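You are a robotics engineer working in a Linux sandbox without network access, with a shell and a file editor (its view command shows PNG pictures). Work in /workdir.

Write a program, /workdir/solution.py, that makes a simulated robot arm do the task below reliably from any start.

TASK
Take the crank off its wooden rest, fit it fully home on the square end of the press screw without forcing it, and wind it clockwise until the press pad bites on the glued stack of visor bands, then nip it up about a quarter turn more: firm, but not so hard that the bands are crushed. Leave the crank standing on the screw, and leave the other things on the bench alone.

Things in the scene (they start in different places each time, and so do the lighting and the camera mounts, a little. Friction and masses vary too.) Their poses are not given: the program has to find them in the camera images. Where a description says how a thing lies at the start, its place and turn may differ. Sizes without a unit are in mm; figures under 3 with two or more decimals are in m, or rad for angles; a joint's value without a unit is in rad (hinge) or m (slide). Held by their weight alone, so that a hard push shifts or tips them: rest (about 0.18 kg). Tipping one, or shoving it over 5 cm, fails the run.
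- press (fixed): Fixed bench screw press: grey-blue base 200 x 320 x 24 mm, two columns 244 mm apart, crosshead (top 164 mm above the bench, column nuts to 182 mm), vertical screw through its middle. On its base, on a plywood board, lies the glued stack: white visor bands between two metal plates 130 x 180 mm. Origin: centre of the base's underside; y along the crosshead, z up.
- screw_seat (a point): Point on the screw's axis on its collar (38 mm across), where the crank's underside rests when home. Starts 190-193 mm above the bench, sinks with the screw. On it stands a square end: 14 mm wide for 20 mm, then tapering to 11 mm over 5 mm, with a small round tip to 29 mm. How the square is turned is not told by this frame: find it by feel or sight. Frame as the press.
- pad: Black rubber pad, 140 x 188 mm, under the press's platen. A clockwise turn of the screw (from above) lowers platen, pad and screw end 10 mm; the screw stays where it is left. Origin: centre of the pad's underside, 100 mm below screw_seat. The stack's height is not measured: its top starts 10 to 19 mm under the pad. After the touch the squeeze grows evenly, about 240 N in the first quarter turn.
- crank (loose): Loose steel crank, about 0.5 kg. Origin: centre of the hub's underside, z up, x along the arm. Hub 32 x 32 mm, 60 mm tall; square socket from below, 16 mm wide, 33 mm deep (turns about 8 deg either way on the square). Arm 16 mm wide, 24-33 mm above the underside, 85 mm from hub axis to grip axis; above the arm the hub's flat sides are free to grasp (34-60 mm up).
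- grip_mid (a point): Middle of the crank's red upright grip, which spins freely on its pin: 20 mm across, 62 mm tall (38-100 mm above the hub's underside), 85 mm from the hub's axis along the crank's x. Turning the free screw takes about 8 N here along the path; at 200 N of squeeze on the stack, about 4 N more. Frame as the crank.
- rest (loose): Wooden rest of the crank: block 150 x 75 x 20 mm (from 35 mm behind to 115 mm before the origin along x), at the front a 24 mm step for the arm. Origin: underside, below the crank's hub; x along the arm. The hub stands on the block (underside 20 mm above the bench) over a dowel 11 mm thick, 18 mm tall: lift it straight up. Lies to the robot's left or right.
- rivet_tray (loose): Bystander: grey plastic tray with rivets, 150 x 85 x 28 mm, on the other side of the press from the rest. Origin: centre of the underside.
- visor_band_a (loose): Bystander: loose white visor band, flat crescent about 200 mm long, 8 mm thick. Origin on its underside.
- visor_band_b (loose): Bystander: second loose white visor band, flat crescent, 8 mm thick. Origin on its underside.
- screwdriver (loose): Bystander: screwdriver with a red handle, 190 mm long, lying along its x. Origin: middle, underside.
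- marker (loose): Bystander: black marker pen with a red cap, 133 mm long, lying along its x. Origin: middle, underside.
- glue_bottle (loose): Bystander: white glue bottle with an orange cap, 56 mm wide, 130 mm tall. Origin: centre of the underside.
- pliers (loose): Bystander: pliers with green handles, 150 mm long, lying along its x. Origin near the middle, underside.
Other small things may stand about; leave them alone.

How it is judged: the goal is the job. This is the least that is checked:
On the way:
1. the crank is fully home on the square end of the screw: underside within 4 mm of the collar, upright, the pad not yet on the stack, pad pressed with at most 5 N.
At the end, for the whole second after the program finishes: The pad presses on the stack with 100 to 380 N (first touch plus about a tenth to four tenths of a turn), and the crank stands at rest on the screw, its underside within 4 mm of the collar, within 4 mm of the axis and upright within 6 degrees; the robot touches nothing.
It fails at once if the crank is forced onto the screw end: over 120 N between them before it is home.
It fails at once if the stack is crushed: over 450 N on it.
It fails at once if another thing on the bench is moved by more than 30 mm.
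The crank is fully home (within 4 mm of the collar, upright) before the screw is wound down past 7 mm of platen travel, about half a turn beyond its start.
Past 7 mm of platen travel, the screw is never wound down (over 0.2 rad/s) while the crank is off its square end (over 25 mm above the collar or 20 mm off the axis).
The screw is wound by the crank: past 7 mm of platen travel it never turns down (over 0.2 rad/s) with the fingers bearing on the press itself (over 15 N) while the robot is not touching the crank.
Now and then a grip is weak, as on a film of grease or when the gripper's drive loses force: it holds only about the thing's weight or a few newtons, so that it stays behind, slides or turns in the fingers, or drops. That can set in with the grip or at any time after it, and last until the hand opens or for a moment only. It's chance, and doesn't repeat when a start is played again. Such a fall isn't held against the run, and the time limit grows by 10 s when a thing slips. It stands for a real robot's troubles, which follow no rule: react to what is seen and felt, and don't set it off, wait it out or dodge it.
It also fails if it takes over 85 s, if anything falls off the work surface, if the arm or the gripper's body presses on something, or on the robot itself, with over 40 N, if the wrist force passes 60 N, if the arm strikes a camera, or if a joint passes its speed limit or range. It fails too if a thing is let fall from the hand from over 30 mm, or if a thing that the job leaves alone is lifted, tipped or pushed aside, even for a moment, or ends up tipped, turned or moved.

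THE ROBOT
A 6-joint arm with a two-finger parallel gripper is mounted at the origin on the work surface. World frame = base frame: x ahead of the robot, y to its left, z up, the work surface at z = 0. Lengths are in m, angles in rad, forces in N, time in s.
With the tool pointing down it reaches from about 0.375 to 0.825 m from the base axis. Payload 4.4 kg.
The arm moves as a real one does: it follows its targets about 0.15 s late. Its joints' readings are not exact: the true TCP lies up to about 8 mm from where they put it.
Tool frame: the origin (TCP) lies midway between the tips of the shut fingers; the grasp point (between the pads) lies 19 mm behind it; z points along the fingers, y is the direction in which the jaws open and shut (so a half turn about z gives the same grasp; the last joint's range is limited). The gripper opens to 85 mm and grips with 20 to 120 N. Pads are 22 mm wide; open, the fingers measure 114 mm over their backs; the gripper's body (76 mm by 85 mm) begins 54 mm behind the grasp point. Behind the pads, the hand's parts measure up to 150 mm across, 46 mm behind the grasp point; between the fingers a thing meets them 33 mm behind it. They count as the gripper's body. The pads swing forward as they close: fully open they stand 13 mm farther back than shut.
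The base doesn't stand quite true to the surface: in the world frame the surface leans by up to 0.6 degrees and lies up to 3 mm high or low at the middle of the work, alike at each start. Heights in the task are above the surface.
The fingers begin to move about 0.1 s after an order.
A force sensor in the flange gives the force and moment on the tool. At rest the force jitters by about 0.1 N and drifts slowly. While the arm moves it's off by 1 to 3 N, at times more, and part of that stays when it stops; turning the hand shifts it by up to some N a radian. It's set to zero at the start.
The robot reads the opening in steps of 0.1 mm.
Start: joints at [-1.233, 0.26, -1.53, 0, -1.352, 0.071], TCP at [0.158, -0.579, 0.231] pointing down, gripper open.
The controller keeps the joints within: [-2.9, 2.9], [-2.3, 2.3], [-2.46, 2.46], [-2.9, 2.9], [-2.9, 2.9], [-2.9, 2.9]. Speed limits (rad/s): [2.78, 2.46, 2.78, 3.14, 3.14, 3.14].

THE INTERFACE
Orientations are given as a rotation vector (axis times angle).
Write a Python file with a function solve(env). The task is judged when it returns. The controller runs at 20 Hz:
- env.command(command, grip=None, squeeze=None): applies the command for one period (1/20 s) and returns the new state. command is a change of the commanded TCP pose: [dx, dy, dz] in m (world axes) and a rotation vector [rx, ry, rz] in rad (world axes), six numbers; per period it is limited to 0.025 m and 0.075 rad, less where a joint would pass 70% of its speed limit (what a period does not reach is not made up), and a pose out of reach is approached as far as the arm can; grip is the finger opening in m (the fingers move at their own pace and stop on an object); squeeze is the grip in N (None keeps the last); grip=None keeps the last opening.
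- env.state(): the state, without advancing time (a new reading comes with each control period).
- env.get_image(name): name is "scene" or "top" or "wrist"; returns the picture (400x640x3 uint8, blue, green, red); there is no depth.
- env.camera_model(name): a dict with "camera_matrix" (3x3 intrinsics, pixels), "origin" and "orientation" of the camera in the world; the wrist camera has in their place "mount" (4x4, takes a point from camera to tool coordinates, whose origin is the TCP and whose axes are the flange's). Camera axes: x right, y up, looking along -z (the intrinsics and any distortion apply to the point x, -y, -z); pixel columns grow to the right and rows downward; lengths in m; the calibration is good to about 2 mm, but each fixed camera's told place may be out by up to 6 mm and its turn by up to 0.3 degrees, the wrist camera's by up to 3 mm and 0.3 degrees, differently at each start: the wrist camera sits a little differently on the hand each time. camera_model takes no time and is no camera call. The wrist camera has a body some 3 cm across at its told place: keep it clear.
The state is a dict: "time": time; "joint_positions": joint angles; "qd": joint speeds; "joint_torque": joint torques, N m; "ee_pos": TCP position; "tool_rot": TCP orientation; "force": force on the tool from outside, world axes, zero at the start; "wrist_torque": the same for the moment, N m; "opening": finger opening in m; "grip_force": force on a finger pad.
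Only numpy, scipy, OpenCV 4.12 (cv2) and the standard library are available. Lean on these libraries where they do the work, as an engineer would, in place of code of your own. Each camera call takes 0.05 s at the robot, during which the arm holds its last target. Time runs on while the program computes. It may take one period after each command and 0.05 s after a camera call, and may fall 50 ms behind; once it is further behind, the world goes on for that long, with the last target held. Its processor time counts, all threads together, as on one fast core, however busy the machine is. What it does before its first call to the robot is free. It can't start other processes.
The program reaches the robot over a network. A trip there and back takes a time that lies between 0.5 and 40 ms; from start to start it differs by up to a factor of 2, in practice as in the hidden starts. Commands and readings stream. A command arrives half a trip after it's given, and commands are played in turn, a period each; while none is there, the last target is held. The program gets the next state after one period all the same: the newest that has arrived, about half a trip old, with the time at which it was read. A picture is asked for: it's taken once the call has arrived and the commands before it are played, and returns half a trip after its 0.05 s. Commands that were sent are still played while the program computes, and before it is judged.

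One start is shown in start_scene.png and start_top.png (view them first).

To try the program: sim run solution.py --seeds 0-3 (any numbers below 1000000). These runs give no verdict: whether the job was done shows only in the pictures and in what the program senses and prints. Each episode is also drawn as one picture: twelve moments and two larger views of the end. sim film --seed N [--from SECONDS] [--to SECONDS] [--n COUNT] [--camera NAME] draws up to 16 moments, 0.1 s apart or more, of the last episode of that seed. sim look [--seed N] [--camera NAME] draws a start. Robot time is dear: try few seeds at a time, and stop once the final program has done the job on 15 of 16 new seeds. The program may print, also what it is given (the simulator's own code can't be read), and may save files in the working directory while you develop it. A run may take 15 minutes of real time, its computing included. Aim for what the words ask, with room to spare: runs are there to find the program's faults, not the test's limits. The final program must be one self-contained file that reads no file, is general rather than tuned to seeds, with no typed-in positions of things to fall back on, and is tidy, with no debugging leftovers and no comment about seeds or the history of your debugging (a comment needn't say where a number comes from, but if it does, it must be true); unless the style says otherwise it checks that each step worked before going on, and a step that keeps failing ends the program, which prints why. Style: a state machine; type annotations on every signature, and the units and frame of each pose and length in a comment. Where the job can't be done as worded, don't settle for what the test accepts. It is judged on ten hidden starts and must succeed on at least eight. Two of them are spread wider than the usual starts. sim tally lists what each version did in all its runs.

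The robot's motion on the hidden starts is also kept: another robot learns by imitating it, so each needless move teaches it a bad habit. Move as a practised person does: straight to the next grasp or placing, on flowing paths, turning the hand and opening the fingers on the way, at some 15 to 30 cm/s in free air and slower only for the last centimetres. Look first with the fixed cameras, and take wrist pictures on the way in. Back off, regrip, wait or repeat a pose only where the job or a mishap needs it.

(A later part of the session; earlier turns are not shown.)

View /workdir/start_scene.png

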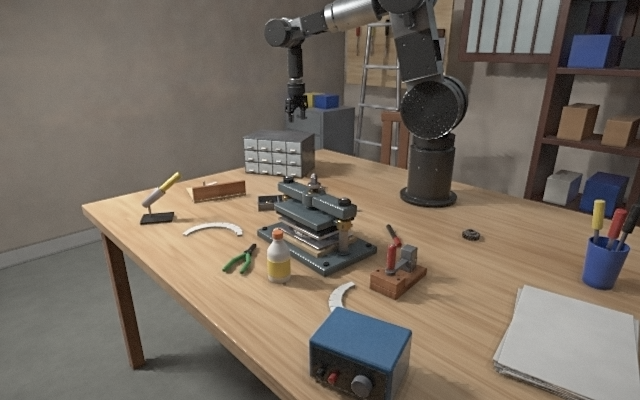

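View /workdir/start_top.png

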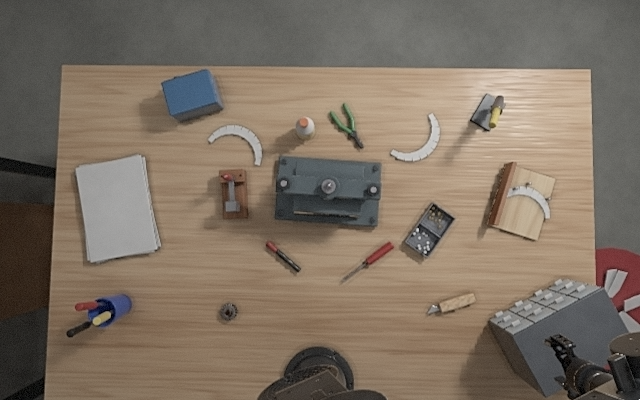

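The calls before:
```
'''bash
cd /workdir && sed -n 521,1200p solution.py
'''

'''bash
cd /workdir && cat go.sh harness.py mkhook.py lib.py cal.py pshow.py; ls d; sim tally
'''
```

```text

    def halt(self) -> None:
        """Stop a descent at the height that the hand has reached."""
        self.steer(raised(self.target, self.pose[2] - self.target[2]))

    def plan(self, *legs: Leg) -> None:
        """Replace the rest of the route; the motion flows on into the new one."""
        self.route = list(legs)

    def plan_descent(self, hold: Array) -> None:
        """Plan to come over a hand pose and straight down to it, slowing as it nears."""
        height = self.trail[-1][2] - hold[2]  # m
        self.plan((raised(hold, min(height, 0.06)), 0.17), (raised(hold, min(height, 0.015)), 0.13), (hold, 0.06))

    def advance(self, ticks: int = TICKS) -> None:
        """Command one period, in which the route is followed for so many ticks."""
        for _ in range(ticks):
            point, time_left = self.trail[-1], PERIOD / self.TICKS
            while self.route and time_left > 0:
                goal, speed = self.route[0]
                gap = goal - point
                needed = max(np.linalg.norm(gap[:3]) / speed, np.linalg.norm(gap[3:]) / TURN_RATE, 1e-9)
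                point = point + gap * min(1.0, time_left / needed)
                time_left -= needed
                if time_left >= 0:
                    self.route.pop(0)
            self.trail.append(point)
        self._send(self.BLEND @ np.array(self.trail))

    def follow(self, until: Callable[[], bool] = lambda: False) -> bool:
        """Follow the route to its end or until the condition holds; False if stopped by a bump."""
        while self.moving and not until():
            self.advance()
            jump = np.linalg.norm(self.loads[-1][:3] - self.loads[0][:3])  # N
            if jump > 20 and np.linalg.norm(self.loads[-1][:3]) > np.linalg.norm(self.loads[0][:3]) + 5:
                self.steer(self.pose)
                return False
        return True

    def travel(self, until: Callable[[], bool] = lambda: False) -> None:
        """Follow a route that should be free all the way."""
        if not self.follow(until):
            raise JobFailed("the hand ran into something")

    def pause(self, periods: int) -> None:
        """Let so many periods pass."""
        for _ in range(periods):
            self.advance()

    def arrive_and_grasp(self, width: float) -> bool:
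        """End the route and close on a thing of that width (m); True if it is held.

        The fingers close softly, since the pads push down as they shut.
        """
        goal = self.route[-1][0] if self.route else self.trail[-1]
        if not self.follow(lambda: np.linalg.norm(self.pose[:3] - goal[:3]) < 0.025):
            return False
        self.opening = width + 0.012
        if not self.follow():
            return False
        self.tare()
        self.opening, self.squeeze = width + 0.006, GENTLE
        for _ in range(12):
            self.opening = max(0.0, self.opening - 0.002)
            self.advance()
            if self.state["grip_force"] > 8:
                break
        self.opening = 0.0
        return self.holds(width)

    def descend_and_grasp(self, hold: Array, width: float) -> bool:
        """Come down to a hand pose and close on a thing of that width (m); True if it is held."""
        self.plan_descent(hold)
        return self.arrive_and_grasp(width)

    def release(self, width: float) -> None:
        """Open until the pads are clear of a thing of that width (m)."""
        self.opening, self.squeeze = OPEN, GENTLE
        for _ in range(20):
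            self.advance()
            if self.state["opening"] > width + 0.005:
                return
        raise JobFailed("the fingers do not open")

    def look(self, camera: str = "wrist") -> tuple[View, Array]:
        """A view in the world frame, and the hand's pose at its exposure.

        The target is held during a picture, so the steps before and after it are longer to keep the pace.
        """
        if self.moving:
            self.advance(self.TICKS + 3)
        time_before, pose_before = self.state["time"], self.pose
        picture, model = self.env.get_image(camera), self.env.camera_model(camera)
        self.state = self.env.state()
        share = np.clip(1 - EXPOSURE_LEAD / max(self.state["time"] - time_before, 1e-3), 0, 1)
        hand = pose_before + share * (self.pose - pose_before)
        if self.moving:
            self.advance(self.TICKS + 3)
        if "mount" in model:
            mount = FLIP @ np.asarray(model["mount"])[:3]
            axes, eye = rotation(hand) @ mount[:, :3], to_parent(hand, mount[:, 3])
        else:
            axes, eye = Rotation.from_rotvec(model["orientation"]).as_matrix(), np.asarray(model["origin"])
        return View(View.develop(picture), np.asarray(model["camera_matrix"]), axes, eye), hand


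def friction_lead(position: Array, heading: Array) -> Array:
    """Offset (m, world) that a target needs to overcome the joints' friction when moving along a unit heading."""
    reach = np.linalg.norm(position[:2])  # m, from the base axis
    outward = np.r_[position[:2] / reach, 0.0]
    around = np.cross((0, 0, 1), outward)
    return 0.002 * np.tanh(heading @ outward / 0.15) * outward + 0.0046 * reach * np.tanh(heading @ around / 0.07) * around


class BiteGauge:
    """Finds where the pad bites: the turn from which the push on the grip climbs."""

    def __init__(self) -> None:
        self.turns: list[float] = []  # rad, wound clockwise since the crank was fitted
        self.pushes: list[float] = []  # N, along the grip's path
        self.bite = LATEST_BITE  # rad, the turn at which the climb starts
        self.slope = NIP_SLOPE  # N/rad, of the climb
        self.rise = 0.0  # N, climbed so far

    @property
    def goal(self) -> float:
        """The turn (rad) at which the push will have climbed by NIP_PUSH."""
        return self.bite + NIP_PUSH / self.slope

    def add(self, turn: float, push: float) -> None:
        """Take a reading of the push (N) at a turn (rad)."""
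        self.turns.append(turn)
        self.pushes.append(push)
        self._refit()

    def forget(self, count: int) -> None:
        """Drop the latest readings."""
        del self.turns[-count:], self.pushes[-count:]
        self._refit()

    def _refit(self) -> None:
        """Fit the readings with a level, the once-a-turn swing that a sensor offset gives, and a ramp."""
        if len(self.turns) < 20 or self.turns[-1] < EARLIEST_BITE:
            self.bite, self.slope, self.rise = LATEST_BITE, NIP_SLOPE, 0.0
            return
        turns, pushes = np.array(self.turns), np.array(self.pushes)
        bites = np.arange(EARLIEST_BITE, min(turns.max() + 0.04, LATEST_BITE), 0.02)
        ramps = (turns[:, None] - bites).clip(0)
        basis = np.c_[np.ones(len(turns)), np.cos(turns), np.sin(turns)]
        solver = np.linalg.solve(basis.T @ basis + np.diag([0.0, 3.0, 3.0]), basis.T)
        bare = ramps - basis @ (solver @ ramps)
        prior = 0.5  # rad^2, the weight of the usual slope
        slopes = np.clip((pushes @ bare + prior * NIP_SLOPE) / (np.sum(ramps * bare, axis=0) + prior), 2.7, 5.5)
        free = pushes[:, None] - slopes * ramps
        levels = basis @ (solver @ free)
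        best = np.argmin(np.sum(free * (free - levels), axis=0) + prior * (slopes - NIP_SLOPE) ** 2)
        self.bite, self.slope = bites[best], slopes[best]
        self.rise = float(np.mean((pushes - levels[:, best])[-4:]))


# ----------------------------------------------------------------------------------- the job

class State(Enum):
    """The job's steps; each is carried out by the method of Job with the same name."""

    SURVEY = auto()
    GO_TO_CRANK = auto()
    TAKE_HUB = auto()
    LIFT = auto()
    CARRY = auto()
    FIT = auto()
    TAKE_GRIP = auto()
    WIND = auto()
    RETREAT = auto()
    DONE = auto()
    # After a mishap:
    CHECK_HOLD = auto()
    PUT_DOWN = auto()
    FIND_CRANK = auto()
    RETAKE_GRIP = auto()


class Job:
    """The state machine: each state's method does its step, checks it and names the next state."""

    MAX_VISITS = 6

    def __init__(self, env: Any) -> None:
        self.arm = Arm(env)
        self.press = np.zeros(6)  # pose of the press
        self.crank = np.zeros(6)  # pose of the crank where it last stood loose
        self.held = np.zeros(6)  # pose of the crank in the hand frame
        self.square = np.zeros(len(SQUARE_YAWS))  # summed evidence for each of SQUARE_YAWS
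        self.square_views = 0
        self.fit_yaw = 0.0  # rad, world: the handiest of the four ways the crank fits the square end
        self.fitted = np.zeros(6)  # pose of the crank when it came home
        self.wound = 0.0  # rad, clockwise since then
        self.gauge = BiteGauge()

    def run(self) -> None:
        """Step through the states until the job is done."""
        state, visits = State.SURVEY, Counter()
        while state is not State.DONE:
            visits[state] += 1
            if visits[state] > self.MAX_VISITS:
                raise JobFailed(f"{state.name} keeps failing")
            print(f"{self.arm.state['time']:5.1f} s  {state.name}")
            state = getattr(self, state.name.lower())()

    # What is known of the scene.

    @property
    def seat(self) -> Array:
        """The screw's seat before any winding (m, world)."""
        return to_parent(self.press, (0, 0, SEAT_Z))

    @property
    def home(self) -> Array:
        """Pose of the crank when home."""
        return make_pose(self.seat, self.fit_yaw)

    @property
    def hub_hold(self) -> Array:
        """Hand pose for grasping the hub where the crank stands; the hand leans only if the crank does."""
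        tilt = self.crank[4:] * (abs(self.crank[4]) > 0.1)
        return np.r_[to_parent(self.crank, HUB_HOLD), self.crank[3], tilt]

    @property
    def carried(self) -> Array:
        """Pose of the held crank."""
        return compose(self.arm.pose, self.held)

    def hand_for(self, crank: Array) -> Array:
        """Hand pose that brings the held crank to an upright pose; the socket's play takes up a slight tilt."""
        pitch = -self.held[4] if abs(self.held[4]) > 0.035 else 0.0
        hand = np.array([0, 0, 0, crank[3] - self.held[3], pitch, 0])
        return hand + make_pose(crank[:3] - to_parent(hand, self.held[:3]))

    def sight_held(self, view: View, hand: Array) -> bool:
        """Update how the crank sits in the hand from a wrist view taken at a hand pose; False if it is not seen."""
        held = locate_held_crank(view.seen_from(hand), self.held) if self.arm.holds(HUB_WIDTH) else None
        if held is not None:
            self.held = held
        return held is not None

    def sits_as(self, before: Array, shift: float, turn: float) -> bool:
        """Whether the crank sits within a shift (m) and a turn (rad) of an earlier pose in the hand frame."""
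        return abs(self.held[2] - before[2]) < shift and abs(self.held[4] - before[4]) < turn

    def sight_press(self, view: View, hand: Array) -> None:
        """Update the press's pose, and the square end's turn, as far as they show past the held crank."""
        crank = compose(hand, self.held)

        def blocked(points: Array) -> Array:
            """Which points (m, world) lie behind the crank or the fingers."""
            return (hidden(to_local(crank, points), to_local(crank, view.eye), CRANK_BOXES)
                    | hidden(to_local(hand, points), to_local(hand, view.eye), (CLOSED_FINGERS,)))

        for start in (press_from_columns(view, self.press), self.press):
            outline = PRESS_OUTLINE[~blocked(to_parent(start, PRESS_OUTLINE[:, :3]))]
            if len(outline) < 30 or not np.abs(start - self.press)[:3].max() < 0.025:
                continue
            pose, support = fit_edges(view, outline, start, (0.02, 0.02, 0.003, 0.02, 0.002, 0.002))
            if support > 0.72:
                self.press = pose
                square_end = np.vstack([circle(self.seat + (0, 0, z), 0.011, 8)[:, :3] for z in (0, TAPER_TOP)])
                if not blocked(square_end).any():
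                    self.square += square_scores(view, self.seat)
                    self.square_views += 1
                    self.fit_yaw += wrap(SQUARE_YAWS[self.square.argmax()] - self.fit_yaw, np.pi / 2)
                return

    # Fetching the crank.

    def survey(self) -> State:
        """Find the press and the crank with the top camera."""
        view, _ = self.arm.look("top")
        press, crank = spot_press(view), spot_crank(view)
        if press is None or crank is None:
            print(f"The top camera does not show the {'press' if press is None else 'crank'}")
            return State.SURVEY
        self.press, self.crank = press, crank
        return State.GO_TO_CRANK

    def go_to_crank(self) -> State:
        """Swing round the base to above the crank, high enough to pass over the press if it is in the way."""
        arm = self.arm
        start, hold = arm.target, self.hub_hold
        radii = np.linalg.norm([start[:2], hold[:2]], axis=1)
        bearings = np.arctan2([start[1], hold[1]], [start[0], hold[0]])
        length = np.hypot(np.ptp(radii), radii.mean() * np.ptp(bearings))  # m
        passes_press = (start[1] - self.press[1]) * (hold[1] - self.press[1]) < 0
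        cruise = SEAT_Z + TIP_HEIGHT + 0.045 if passes_press else start[2]  # m, world z
        legs = []
        for share in np.linspace(0, max(0.0, 1 - 0.07 / length), 13)[1:]:
            radius, bearing = np.interp(share, (0, 1), radii), np.interp(share, (0, 1), bearings)
            height = np.interp(share * length, (0, 0.15), (start[2], cruise))
            yaw = np.interp(share, (0, 0.85), (start[3], hold[3]))
            legs.append((make_pose((radius * np.cos(bearing), radius * np.sin(bearing), height), yaw), FAST))
        arm.plan(*legs, (raised(hold, 0.14), FAST), (raised(hold, 0.07), 0.17))
        arm.opening = OPEN
        arm.travel(lambda: np.linalg.norm(arm.pose[:3] - hold[:3]) < 0.185)
        return State.TAKE_HUB

    def take_hub(self) -> State:
        """Come down on the hub, correcting by two wrist pictures on the way, and close on it."""
        arm = self.arm
        found = locate_crank(arm.look()[0], self.crank, 0.022)
        if found is None:
            return State.FIND_CRANK
        self.crank = found
        arm.plan_descent(self.hub_hold)
        arm.travel(lambda: arm.pose[2] < found[2] + HUB_HOLD[2] + 0.11)
        closer = locate_crank(arm.look()[0], found, 0.004)
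        self.crank = found if closer is None else closer
        if not arm.descend_and_grasp(self.hub_hold, HUB_WIDTH):
            return State.FIND_CRANK
        self.held = compose(invert(arm.pose), self.crank)
        return State.LIFT

    def lift(self) -> State:
        """Draw the crank straight up off its dowel, and see that it comes along as it was taken."""
        arm = self.arm
        start, floor, taken = arm.target, arm.pose[2], self.held
        # The shoulder is slow to reverse, which would draw the hand towards the base: aim a little outwards at first.
        outwards = start + make_pose(0.005 * start[:3] * (1, 1, 0) / np.linalg.norm(start[:2]))
        arm.plan((raised(outwards, 0.005), 0.08), (raised(outwards, 0.02), 0.08),
                 (raised(start, 0.06), 0.18), (raised(start, 0.10), 0.2))
        while arm.pose[2] < floor + 0.008 and arm.moving:
            if arm.pose[2] > floor + 0.0005:  # squeezing sooner would press the crank down on the rest
                arm.squeeze = min(FIRM, arm.squeeze + 20)
            arm.advance()
        arm.squeeze = FIRM
        sound = self.sight_held(*arm.look()) and self.sits_as(taken, 0.005, 0.05)
        return State.CARRY if sound else State.CHECK_HOLD

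    # Fitting it.

    def carry(self) -> State:
        """Bring the crank over the screw from the side, where it does not hide the square end, turning it to match."""
        arm = self.arm
        away = self.carried[:2] - self.seat[:2]  # m, world axes
        abeam = np.copysign(1.8, away[1])  # rad, from the crank's arm to the side it comes in from
        view_yaw = self.press[3] + np.clip(wrap(np.arctan2(away[1], away[0]) - abeam - self.press[3]), -0.3, 0.3)
        side = np.array([np.cos(view_yaw + abeam), np.sin(view_yaw + abeam)])
        if not self.square_views:
            self.fit_yaw = (self.press[3] + view_yaw) / 2

        def over(offset: Array, height: float) -> Array:
            """Hand pose for the crank at a level offset from the seat and a height above it (m, world axes)."""
            return self.hand_for(make_pose(self.seat + np.r_[offset, height], view_yaw))

        def distance() -> float:
            """Of the crank from the screw's axis (m)."""
            return float(np.linalg.norm(self.carried[:2] - self.seat[:2]))

        if distance() > 0.15:
            gate = 0.11 * side
            short_of_press = gate + (away - gate) * min(1.0, 0.14 / np.linalg.norm(away - gate))
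            arm.plan(*arm.route, (over(short_of_press, 0.035), FAST), (over(gate, 0.06), FAST),
                     (over(0.04 * side, 0.056), SLOW))
            arm.travel(lambda: distance() < 0.115 or not arm.holds(HUB_WIDTH))
        elif self.square_views < 2 or distance() > 0.02:
            arm.plan((over(away, 0.056), SLOW), (over(0.07 * side, 0.056), SLOW))
            arm.travel(lambda: not arm.holds(HUB_WIDTH))

        for _ in range(5):
            view, hand = arm.look()
            if not self.sight_held(view, hand):
                return State.CHECK_HOLD
            arm.advance()
            self.sight_press(view, hand)
            if self.square_views:
                arm.plan((self.hand_for(raised(self.home, 0.048)), SLOW), (self.hand_for(raised(self.home, 0.038)), 0.028))
            if self.square_views >= 3:
                break
        if not self.square_views:
            print("The wrist camera does not show the screw's square end")
            return State.CARRY

        arm.travel(lambda: not arm.route)
        view, hand = arm.look()
        if not self.sight_held(view, hand):
            return State.CHECK_HOLD
        self.sight_press(view, hand)
        offset = compose(hand, self.held) - self.home
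        lined_up = np.linalg.norm(offset[:2]) < 0.01 and offset[2] > TIP_HEIGHT + 0.003 and abs(offset[4]) < 0.07
        return State.FIT if lined_up else State.CARRY

    def lower_onto_square(self) -> bool:
        """Lower the socket over the square end, giving way sideways; True if it is felt to land on the collar.

        If it sits on the taper it is turned, under light pressure, until it drops.
        """
        arm, home = self.arm, self.home
        height = compose(arm.target, self.held)[2] - home[2]  # m, commanded above home
        give, twist = np.zeros(3), 0.0  # m (world axes) and rad, added to home
        sense = np.copysign(1.0, self.press[3] - home[3])
        sweep = [0.35 * sense, -1.35 * sense]  # rad, the twists to feel through
        stalled = 0  # periods spent pressing
        arm.squeeze = GENTLE  # the pads slide before the crank can be forced
        for _ in range(int(10 / PERIOD)):
            gap = self.carried[2] - home[2]  # m, measured above home
            if gap > TIP_HEIGHT + 0.003:
                arm.tare()
            push = arm.force[2]
            if gap < 0.003 and push > 6:
                return True
            stalled += push > 5
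            on_taper = stalled > 3 and SQUARE_TOP - 0.003 < gap < TAPER_TOP + 0.002
            if on_taper and sweep:
                twist += np.clip(sweep[0] - twist, -0.02, 0.02)
                if np.isclose(twist, sweep[0]):
                    sweep.pop(0)
                stalled = 4
            if gap < -0.007 or stalled > 20 or not arm.holds(HUB_WIDTH):
                break
            sideways = np.array([-arm.moment[1], arm.moment[0], 0.0]) / SENSOR_HEIGHT  # N; steadier than arm.force
            give += 2.5e-5 * sideways * (1 - 2.5 / max(np.linalg.norm(sideways), 2.5))
            speed = np.interp(height, *DESCENT)
            height -= PERIOD * speed * np.clip((9 - push) / 7, -0.6, 1)
            goal = self.hand_for(home + make_pose(give + (0, 0, height), twist))
            arm.steer(arm.target + (goal - arm.target) * (0.5, 0.5, 1, 0.5, 0.5, 0.5))
        return False

    def fit(self) -> State:
        """Put the crank home and confirm that by a picture; else lift it clear for another try."""
        arm = self.arm
        landed = self.lower_onto_square()
        arm.halt()
        if not self.sight_held(*arm.look()) and not landed:
            return State.CHECK_HOLD
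        crank = self.carried
        if crank[2] - self.seat[2] < 0.004 and np.linalg.norm(crank[:2] - self.seat[:2]) < 0.006:
            # The jaws centre the hub, so any sideways offset that the camera shows is the camera's own.
            self.fitted = make_pose(to_parent(arm.pose, self.held[:3] * (1, 0, 1)), crank[3])
            return State.TAKE_GRIP
        arm.squeeze = FIRM
        arm.plan((raised(arm.target, self.seat[2] + 0.048 - crank[2]), 0.06))
        arm.travel()
        return State.CARRY

    # Winding.

    def take_grip(self) -> State:
        """Let go of the hub, slide the open fingers up and along the arm, and close on the grip."""
        arm = self.arm
        arm.release(HUB_WIDTH)
        arm.plan(*[(compose(self.fitted, make_pose(GRIP_HOLD * (share, 0, 1))), speed)
                   for share, speed in ((0.35, 0.16), (0.85, 0.16), (1.0, 0.06))])
        return State.WIND if arm.arrive_and_grasp(GRIP_WIDTH) else State.RETAKE_GRIP

    def wind(self) -> State:
        """Lead the grip clockwise round the screw, yielding across its path, until the stack is nipped."""
        arm, gauge = self.arm, self.gauge
        start, yaw = self.wound, arm.target[3]
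        centre = np.r_[self.fitted[:2], arm.pose[2] + SINK * start]  # m, world: of the TCP's helix at no turn
        ordered, rate = start, 0.0  # rad and rad/s, of the commanded winding
        give = np.array([0.0, 0.0, -0.002])  # m, world axes: the correction built up so far
        radial = 0.0  # N, on the hand away from the screw
        slack = 0  # periods for which the grip has not resisted
        while self.wound < LATEST_BITE + NIP_PUSH / NIP_SLOPE and gauge.rise < 1.3 * NIP_PUSH:
            remaining = gauge.goal - self.wound
            if remaining < 0.04 and gauge.rise > 0.7 * NIP_PUSH:
                break
            braking = np.sqrt(3.2 * max(0.0, remaining - 1.2 * LAG * rate))
            rate = min(WIND_RATE, rate + 0.16, max(0.2, braking))
            ordered += rate * PERIOD
            outward, backward, _ = rotation(make_pose(centre, self.fitted[3] - ordered)).T
            point = centre + THROW * outward - (0, 0, SINK * self.wound)
            point += give + friction_lead(point, 0.04 * outward - backward) + 4e-5 * radial * outward
            arm.squeeze = min(FIRM, arm.squeeze + 10)
            arm.steer(make_pose(point, yaw))

            offset = arm.pose[:3] - centre
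            self.wound += wrap(self.fitted[3] - np.arctan2(offset[1], offset[0]) - self.wound)
            axes = rotation(make_pose(centre, self.fitted[3] - self.wound))
            radial, push, lift = arm.force @ axes
            too_high = offset[2] + SINK * self.wound  # m; left alone it would draw the crank up off the collar
            give += axes @ (1.5e-5 * radial, 0, 1.5e-5 * lift - 0.09 * too_high)

            driving = self.wound > start + 0.4  # the socket's play is taken up
            slack = slack + 1 if driving and push < 4.5 else 0
            if slack > 3 or not arm.holds(GRIP_WIDTH) or np.linalg.norm(arm.force) > 40 or ordered - self.wound > 0.8:
                gauge.forget(4)
                return State.RETAKE_GRIP
            if driving and not slack and abs(radial) < 25:
                gauge.add(self.wound, push)
        return State.RETREAT

    def rise_and_see(self) -> Array:
        """Let go of the grip, rise clear of it, and return the crank's pose on the screw."""
        arm = self.arm
        arm.release(GRIP_WIDTH)
        seat = self.fitted[:3] - (0, 0, SINK * self.wound)
        arm.plan((make_pose((*arm.target[:2], seat[2] + CAP_Z + 0.03), arm.target[3]), 0.16))
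        arm.travel()
        for _ in range(3):
            crank = locate_fitted_crank(arm.look()[0], seat)
            if crank is not None and crank[2] - seat[2] < 0.008:
                self.wound += wrap(self.fitted[3] - self.wound - crank[3])
                return crank
        raise JobFailed("the crank is not seen standing home on the screw")

    def retreat(self) -> State:
        """Let go, rise clear, and check that the crank stands on the screw and that the pad has bitten."""
        self.rise_and_see()
        if self.gauge.rise < 0.5 * NIP_PUSH:
            raise JobFailed("the pad was not felt to bite on the stack")
        print(f"Done after {self.wound / (2 * np.pi):.2f} turns: the nip added {self.gauge.rise:.1f} N at the grip")
        return State.DONE

    # After a mishap.

    def check_hold(self) -> State:
        """The crank has slipped: stop, and carry on only if it now sits still and deep enough in the fingers."""
        arm = self.arm
        arm.steer(arm.target)
        arm.squeeze = FIRM
        arm.pause(3)
        if self.sight_held(*arm.look()):
            before = self.held
            arm.pause(3)
            still = self.sight_held(*arm.look()) and self.sits_as(before, 0.0015, 0.02)
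            if still and self.held[2] > -0.042 and abs(self.held[4]) < 0.55:
                if self.carried[2] < self.crank[2] + 0.06:
                    arm.plan((raised(arm.target, 0.06), 0.15))
                return State.CARRY
        arm.pause(4)
        return State.FIND_CRANK if arm.state["opening"] < 0.012 else State.PUT_DOWN

    def put_down(self) -> State:
        """Stand a badly held crank back where it was taken from, so that it can be grasped afresh."""
        arm = self.arm
        place = self.hand_for(self.crank) if abs(self.held[4]) < 0.55 else self.hub_hold

        def emptied() -> bool:
            """Whether the crank has left the fingers."""
            return arm.state["opening"] < GRIP_WIDTH

        if np.linalg.norm(place[:2] - arm.pose[:2]) > 0.06:
            cruise = max(arm.target[2], self.seat[2] + 0.1)  # m, world z
            arm.plan((raised(arm.target, cruise - arm.target[2]), 0.15), (raised(place, cruise - place[2]), FAST),
                     (raised(place, 0.09), 0.17))
        arm.plan(*arm.route, (raised(place, 0.035), 0.07))
        arm.travel(emptied)
        arm.tare()
        arm.squeeze = GENTLE  # the pads slide before the landing can get hard
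        arm.plan((raised(place, self.hub_hold[2] - place[2] - 0.002), LANDING))
        arm.follow(lambda: emptied() or arm.force[2] > 7)
        arm.halt()
        return State.FIND_CRANK

    def find_crank(self) -> State:
        """Open the hand and look for the crank: where it stood, on the screw, or wherever it has fallen."""
        arm = self.arm
        arm.release(HUB_WIDTH)
        if np.linalg.norm(arm.pose[:2] - self.hub_hold[:2]) < 0.05:
            arm.plan((raised(arm.target, max(0.0, self.hub_hold[2] + 0.07 - arm.target[2])), 0.15))
            arm.travel()
            found = locate_crank(arm.look()[0], self.crank, 0.016)
            if found is not None:
                self.crank = found
                return State.TAKE_HUB

        over_screw = np.linalg.norm(arm.pose[:2] - self.seat[:2]) < 0.13
        height = self.seat[2] + (CAP_Z + 0.045 if over_screw else TIP_HEIGHT + 0.04)  # m, world z
        lookout = make_pose((*arm.target[:2], height), arm.target[3])
        for step_back in (0.0, 0.1):  # m; the fingers hide what lies behind the hand
            arm.plan((compose(lookout, make_pose((-step_back, 0, 0))), 0.2))
            arm.travel()
            view, _ = arm.look()
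            on_screw = locate_fitted_crank(view, self.seat)
            if on_screw is not None and on_screw[2] - self.seat[2] < 0.008:
                self.fitted = make_pose(on_screw[:3], on_screw[3])
                return State.RETAKE_GRIP
            found = locate_stray_crank(view) if on_screw is None else on_screw
            if found is not None:
                if on_screw is None and np.all(np.abs(to_local(self.press, found[:3])[:2]) < (0.11, 0.21)):
                    raise JobFailed("the crank has fallen too near the press for the hand to reach it")
                self.crank = found
                hold = self.hub_hold
                arm.plan((raised(hold, height - hold[2]), 0.2), (raised(hold, min(height - hold[2], 0.14)), 0.2))
                arm.travel(lambda: not arm.route)
                return State.TAKE_HUB
        raise JobFailed("the crank has fallen and is not seen standing anywhere it can be grasped")

    def retake_grip(self) -> State:
        """Find the grip that has slipped away and come down on it again."""
        arm = self.arm
        crank = self.rise_and_see()
        if self.gauge.rise > 0.8 * NIP_PUSH:
            return State.RETREAT
        on_screw = make_pose(self.fitted[:3] - (0, 0, SINK * self.wound), crank[3])
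        hold = make_pose(to_parent(on_screw, GRIP_HOLD), arm.target[3])
        return State.WIND if arm.descend_and_grasp(hold, GRIP_WIDTH) else State.RETAKE_GRIP


def solve(env: Any) -> None:
    """Do the job, or print why it cannot be done."""
    try:
        Job(env).run()
    except JobFailed as reason:
        print(f"Stopped: {reason}")
```

```text
#!/bin/bash
cat solution.py $2 harness.py > dev.py; sim run dev.py --seeds $1

# ---- dev harness
import pickle as _pk, time as _tm, traceback as _tb
np.set_printoptions(precision=4,suppress=True,linewidth=220)
_SUP=[]
_fe=fit_edges
def fit_edges(*a):
    r=_fe(*a); _SUP.append(round(r[1],2)); return r
def _trace(name,f):
    def w(*a):
        _SUP.clear(); r=f(*a)
        if VERB or r is None or name in('stray',): print('     ',name,r,_SUP)
        else: _MIN.setdefault(name,[]).append(max(_SUP))
        return r
    return w
_MIN={}
VERB=globals().get('VERB',False)
locate_crank=_trace('crank',locate_crank); locate_held_crank=_trace('held',locate_held_crank); locate_stray_crank=_trace('stray',locate_stray_crank); locate_fitted_crank=_trace('onscrew',locate_fitted_crank)
_sq=square_scores; _SQ=[]
def square_scores(*a):
    r=_sq(*a); _SQ.append(int(round(np.degrees(SQUARE_YAWS[r.argmax()])))); return r
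class _Env:
    def __init__(s,e): s.e=e; s.log=[]; s.pics=[]; s.job=None
    def state(s): return s.e.state()
    def camera_model(s,n): return s.e.camera_model(n)
    def command(s,c,grip=None,squeeze=None):
        r=s.e.command(c,grip=grip,squeeze=squeeze); a=s.job.arm
        s.log.append(dict(r,target=a.target+np.r_[c[:3],0,0,0],trim=np.zeros(3),zero=a.zero[:3].copy(),grip=grip,squeeze=squeeze,cmd=np.array(c))); return r
    def get_image(s,n):
        a=s.e.state(); im=s.e.get_image(n); s.pics.append((n,im,a,s.e.state(),s.e.camera_model(n),s.job.press.copy(),s.job.crank.copy(),s.job.held.copy())); return im
def solve(env):
    e=_Env(env); j=Job(e); e.job=j
    try:
        if 'HOOK' in globals(): HOOK(j,e)
        j.run()
    except JobFailed as r: print('Stopped:',r)
    except Exception: print(_tb.format_exc())
    finally:
        fn=f'd/r_{_tm.time_ns()%10**13//10**6}.pkl'; g=j.gauge
        print('LOG',fn,'squares',_SQ,'min support',{k:min(v) for k,v in _MIN.items()})
        print('   held',j.held,'fitted-home',(j.fitted-j.home)[:4],'bite',round(g.bite/6.283,2),'slope',round(g.slope,2),'level',round(np.median(g.pushes or [0]),1))
        j.centre=j.fitted[:3]+GRIP_HOLD*[0,0,1]
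        _pk.dump(dict(log=e.log,pics=e.pics,job={k:v for k,v in vars(j).items() if isinstance(v,(np.ndarray,float,int,list))}),open(fn,'wb'))
import sys
# usage: mkhook.py "STATE,delay,steps,opening" ... : overrides the finger order for some steps
F=[a.split(',') for a in sys.argv[1:]]
print(f'''
def HOOK(j,e):
    faults=[[a,float(b),int(c),float(d),None] for a,b,c,d in {F!r}]
    cmd=e.e.command
    class E2:
        def __getattr__(s,k): return getattr(real,k)
        def command(s,c,grip=None,squeeze=None):
            t=real.state()['time']
            for f in faults:
                if f[4] is not None and t>=f[4]+f[1] and f[2]>0:
                    f[2]-=1; grip=f[3]; print('   >>> fault',round(t,2))
            return cmd(c,grip=grip,squeeze=squeeze)
    real=e.e; e.e=E2()
    def wrapm(name):
        m=getattr(j,name)
        def w():
            for f in faults:
                if f[0]==name and f[4] is None: f[4]=real.state()['time']
            return m()
        setattr(j,name,w)
    for n in set(f[0] for f in faults): wrapm(n)
''')
import pickle,cv2,numpy as np
from solution import *
np.set_printoptions(precision=4,suppress=True,linewidth=220)
def hand_of(s):
    return np.r_[s['ee_pos'],Rotation.from_matrix(Rotation.from_rotvec(s['tool_rot']).as_matrix()@FLIP).as_euler('ZYX')]
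def view_of(p):
    n,im,a,b,m=p[:5];share=np.clip(1-.05/max(b['time']-a['time'],1e-3),0,1);hand=hand_of(a)+share*(hand_of(b)-hand_of(a))
    if 'mount' in m:
        mo=FLIP@np.asarray(m['mount'])[:3];ax,eye=rotation(hand)@mo[:,:3],to_parent(hand,mo[:,3])
    else: ax,eye=Rotation.from_rotvec(m['orientation']).as_matrix(),np.asarray(m['origin'])
    return View(View.develop(im),np.asarray(m['camera_matrix']),ax,eye),hand
def overlay(im,view,outline,pose,k=3):
    o=cv2.resize(im,None,fx=k,fy=k,interpolation=cv2.INTER_CUBIC)
    for a in view.project(to_parent(pose,outline[:,:3])): cv2.circle(o,tuple(np.round((a+.5)*k-.5).astype(int)),1,(0,255,0),-1)
    return o
from lib import *
import glob,sys
from scipy.optimize import minimize
FN=['7676722','7914848','8523249','8673207','8674707','8678756','9196174','9185586','9199317','9824074','9880488']
REST=[];HELD=[]
for f in FN:
    P=pickle.load(open(f'd/r_{f}.pkl','rb'))['pics']
    v,h=view_of(P[2]);REST.append((v,P[3][6]));hs=[]
    for k in range(3,len(P)-1):
        if abs(P[k][3]['opening']-.031)<.0012 and P[k+1][7][2]>-.032:
            v,h=view_of(P[k]);hs.append((v.seen_from(h),P[k+1][7]*[1,1,1,0,1,0]))
    HELD.append(hs)
def model(x,eye):
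    capz,capr,caph,bz,br,aw,at,ab,hw,ht=np.array(x)*1e-3
    head=((-hw,-hw,.03),(hw,hw,ht));arm=((.01,-aw,ab),(.074,aw,at))
    E=np.vstack([e for b in(HUB_FOOT,head,arm) for e in silhouette(b,eye)]);E=E[~hidden(E[:,:3],eye,(HUB_FOOT,head,arm,GRIP))]
    cap=circle((THROW,0,capz),capr,16);cap[:,2]-=caph*(((cap[:,:2]-(THROW,0))@(eye[:2]-(THROW,0)))>0)
    c=np.array((THROW,0,bz));ray=eye-c;d=np.linalg.norm(ray);R=Rotation.align_vectors(ray[None],[[0,0,1]])[0].as_matrix().T
    b=circle((0,0,br*br/d),br*np.sqrt(1-(br/d)**2),36);b=np.hstack([b[:,:3]@R+c,b[:,3:]@R]);b=b[b[:,2]>bz]
    return np.vstack([E,cap,b]),len(E)
def resid(v,o,p):
    px,n=v.edge_pixels(placed(o,p));st=np.arange(-2.5,2.6,.25);pr=v.contrast(px[:,None]+st[:,None]*n[:,None],n[:,None]);return st[pr.argmax(1)],np.clip((pr.max(1)-.2)/.8,0,1)
def cost(x,show=False):
    c=[]
    for (v,q) in REST:
        o,n=model(x,to_local(q,v.eye));p,s=fit_edges(v,o,q*[1,1,1,1,0,0],(.02,.02,.01,.1,.003,.003));r,w=resid(v,o,p);c.append(np.sum(w*np.log1p((r/.6)**2))/w.sum())
    for hs in HELD:
        for v,q in (hs if show else hs[::3]):
            q=q.copy()
            if q[4]<.05: q[[0,2,4]]-=np.array([-.11,-.07,1])*(q[4]-.006)
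            o,n=model(x,to_local(q,v.eye));p,s=fit_edges(v,o,q,(.02,.01,.02,.004,.1 if show else .004,.003));r,w=resid(v,o,p);c.append(np.sum(w*np.log1p((r/.6)**2))/w.sum())
            if show: print(p,round(s,2),np.median(r[n:n+16]),np.median(r[n+16:]))
        if show: print()
    return np.mean(c)+.01*np.sum(((x-X0)/[2,.5,1,5,1,.5,1,1,.3,.5])**2)
X0=np.array([101.5,3.6,.7,88,10.2,7.5,32.8,25,15.6,59.5])
if __name__=='__main__':
    r=minimize(cost,X0,method='Nelder-Mead',options=dict(initial_simplex=np.vstack([X0,X0+np.diag([-1,.15,.5,2,.4,.3,.5,.5,.2,.5])]),maxfev=450));print(r.x,r.fun,cost(X0));cost(r.x,True)
    c=[]
    for k in(9,2,4,7):
        v,q=HELD[k][0];o,_=model(r.x,to_local(q,v.eye));p,s=fit_edges(v,o,q,(.02,.01,.02,.004,.1,.003));im=np.uint8(np.clip(v.image**2-4,0,255));c.append(overlay(im,v,o,p,3)[180:1050,860:1340])
    cv2.imwrite('m.png',np.hstack(c))
import pickle,sys,cv2,numpy as np
D=pickle.load(open(sys.argv[1],'rb')); P=D['pics']
if len(sys.argv)>2: P=[P[int(k)] for k in sys.argv[2:]]
c=[cv2.putText(p[1].copy(),f"{p[3]['time']:.2f}",(5,15),0,.5,(0,255,255)) for p in P][:15]
while len(c)%3: c.append(0*c[0])
cv2.imwrite('m3.png',np.vstack([np.hstack(c[i:i+3]) for i in range(0,len(c),3)]))
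p1_1799217107376319677.pkl
r_7676722.pkl
r_7900751.pkl
r_7914848.pkl
r_8455939.pkl
r_8456249.pkl
r_8457327.pkl
r_8523249.pkl
r_8667440.pkl
r_8673207.pkl
r_8674707.pkl
r_8678756.pkl
r_9185586.pkl
r_9196174.pkl
r_9199317.pkl
r_9265522.pkl
r_9378682.pkl
r_9697927.pkl
r_9720114.pkl
r_9824074.pkl
r_9880488.pkl
start_1799216795756958983.pkl
start_1799216795882029327.pkl
versions 1-2: 3 runs
version 3, dev.py: 1 runs, on seeds 0; peak wrist force 39 N, highest fall 2 mm, largest shift of a thing to be left alone 5 mm
version 4, dev.py: 2 runs, on seeds 1-2; peak wrist force 41 N, highest fall 0 mm, largest shift of a thing to be left alone 4 mm
version 5, dev.py: 3 runs, on seeds 2-4; peak wrist force 1 N, highest fall 0 mm, largest shift of a thing to be left alone 0 mm
version 6, dev.py: 1 runs, on seeds 2; peak wrist force 24 N, highest fall 0 mm, largest shift of a thing to be left alone 4 mm
version 7, dev.py: 4 runs, on seeds 3-6; peak wrist force 36 N, highest fall 0 mm, largest shift of a thing to be left alone 7 mm
version 8, dev.py: 3 runs, on seeds 5,7-8; peak wrist force 29 N, highest fall 0 mm, largest shift of a thing to be left alone 0 mm
version 9, dev.py: 2 runs, on seeds 9-10; peak wrist force 64 N, highest fall 125 mm, largest shift of a thing to be left alone 2 mm
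version 10, dev.py: 1 runs, on seeds 7; peak wrist force 32 N, highest fall 0 mm, largest shift of a thing to be left alone 0 mm
version 11, dev.py: 1 runs, on seeds 10; peak wrist force 10 N, highest fall 126 mm, largest shift of a thing to be left alone 1 mm
version 12, dev.py: 1 runs, on seeds 9; peak wrist force 62 N, highest fall 0 mm, largest shift of a thing to be left alone 1 mm
version 13, dev.py: 1 runs, on seeds 10; peak wrist force 11 N, highest fall 152 mm, largest shift of a thing to be left alone 1 mm
version 14, dev.py: 1 runs, on seeds 9; peak wrist force 24 N, highest fall 9 mm, largest shift of a thing to be left alone 3 mm
The program as it stands hasn't run.
```

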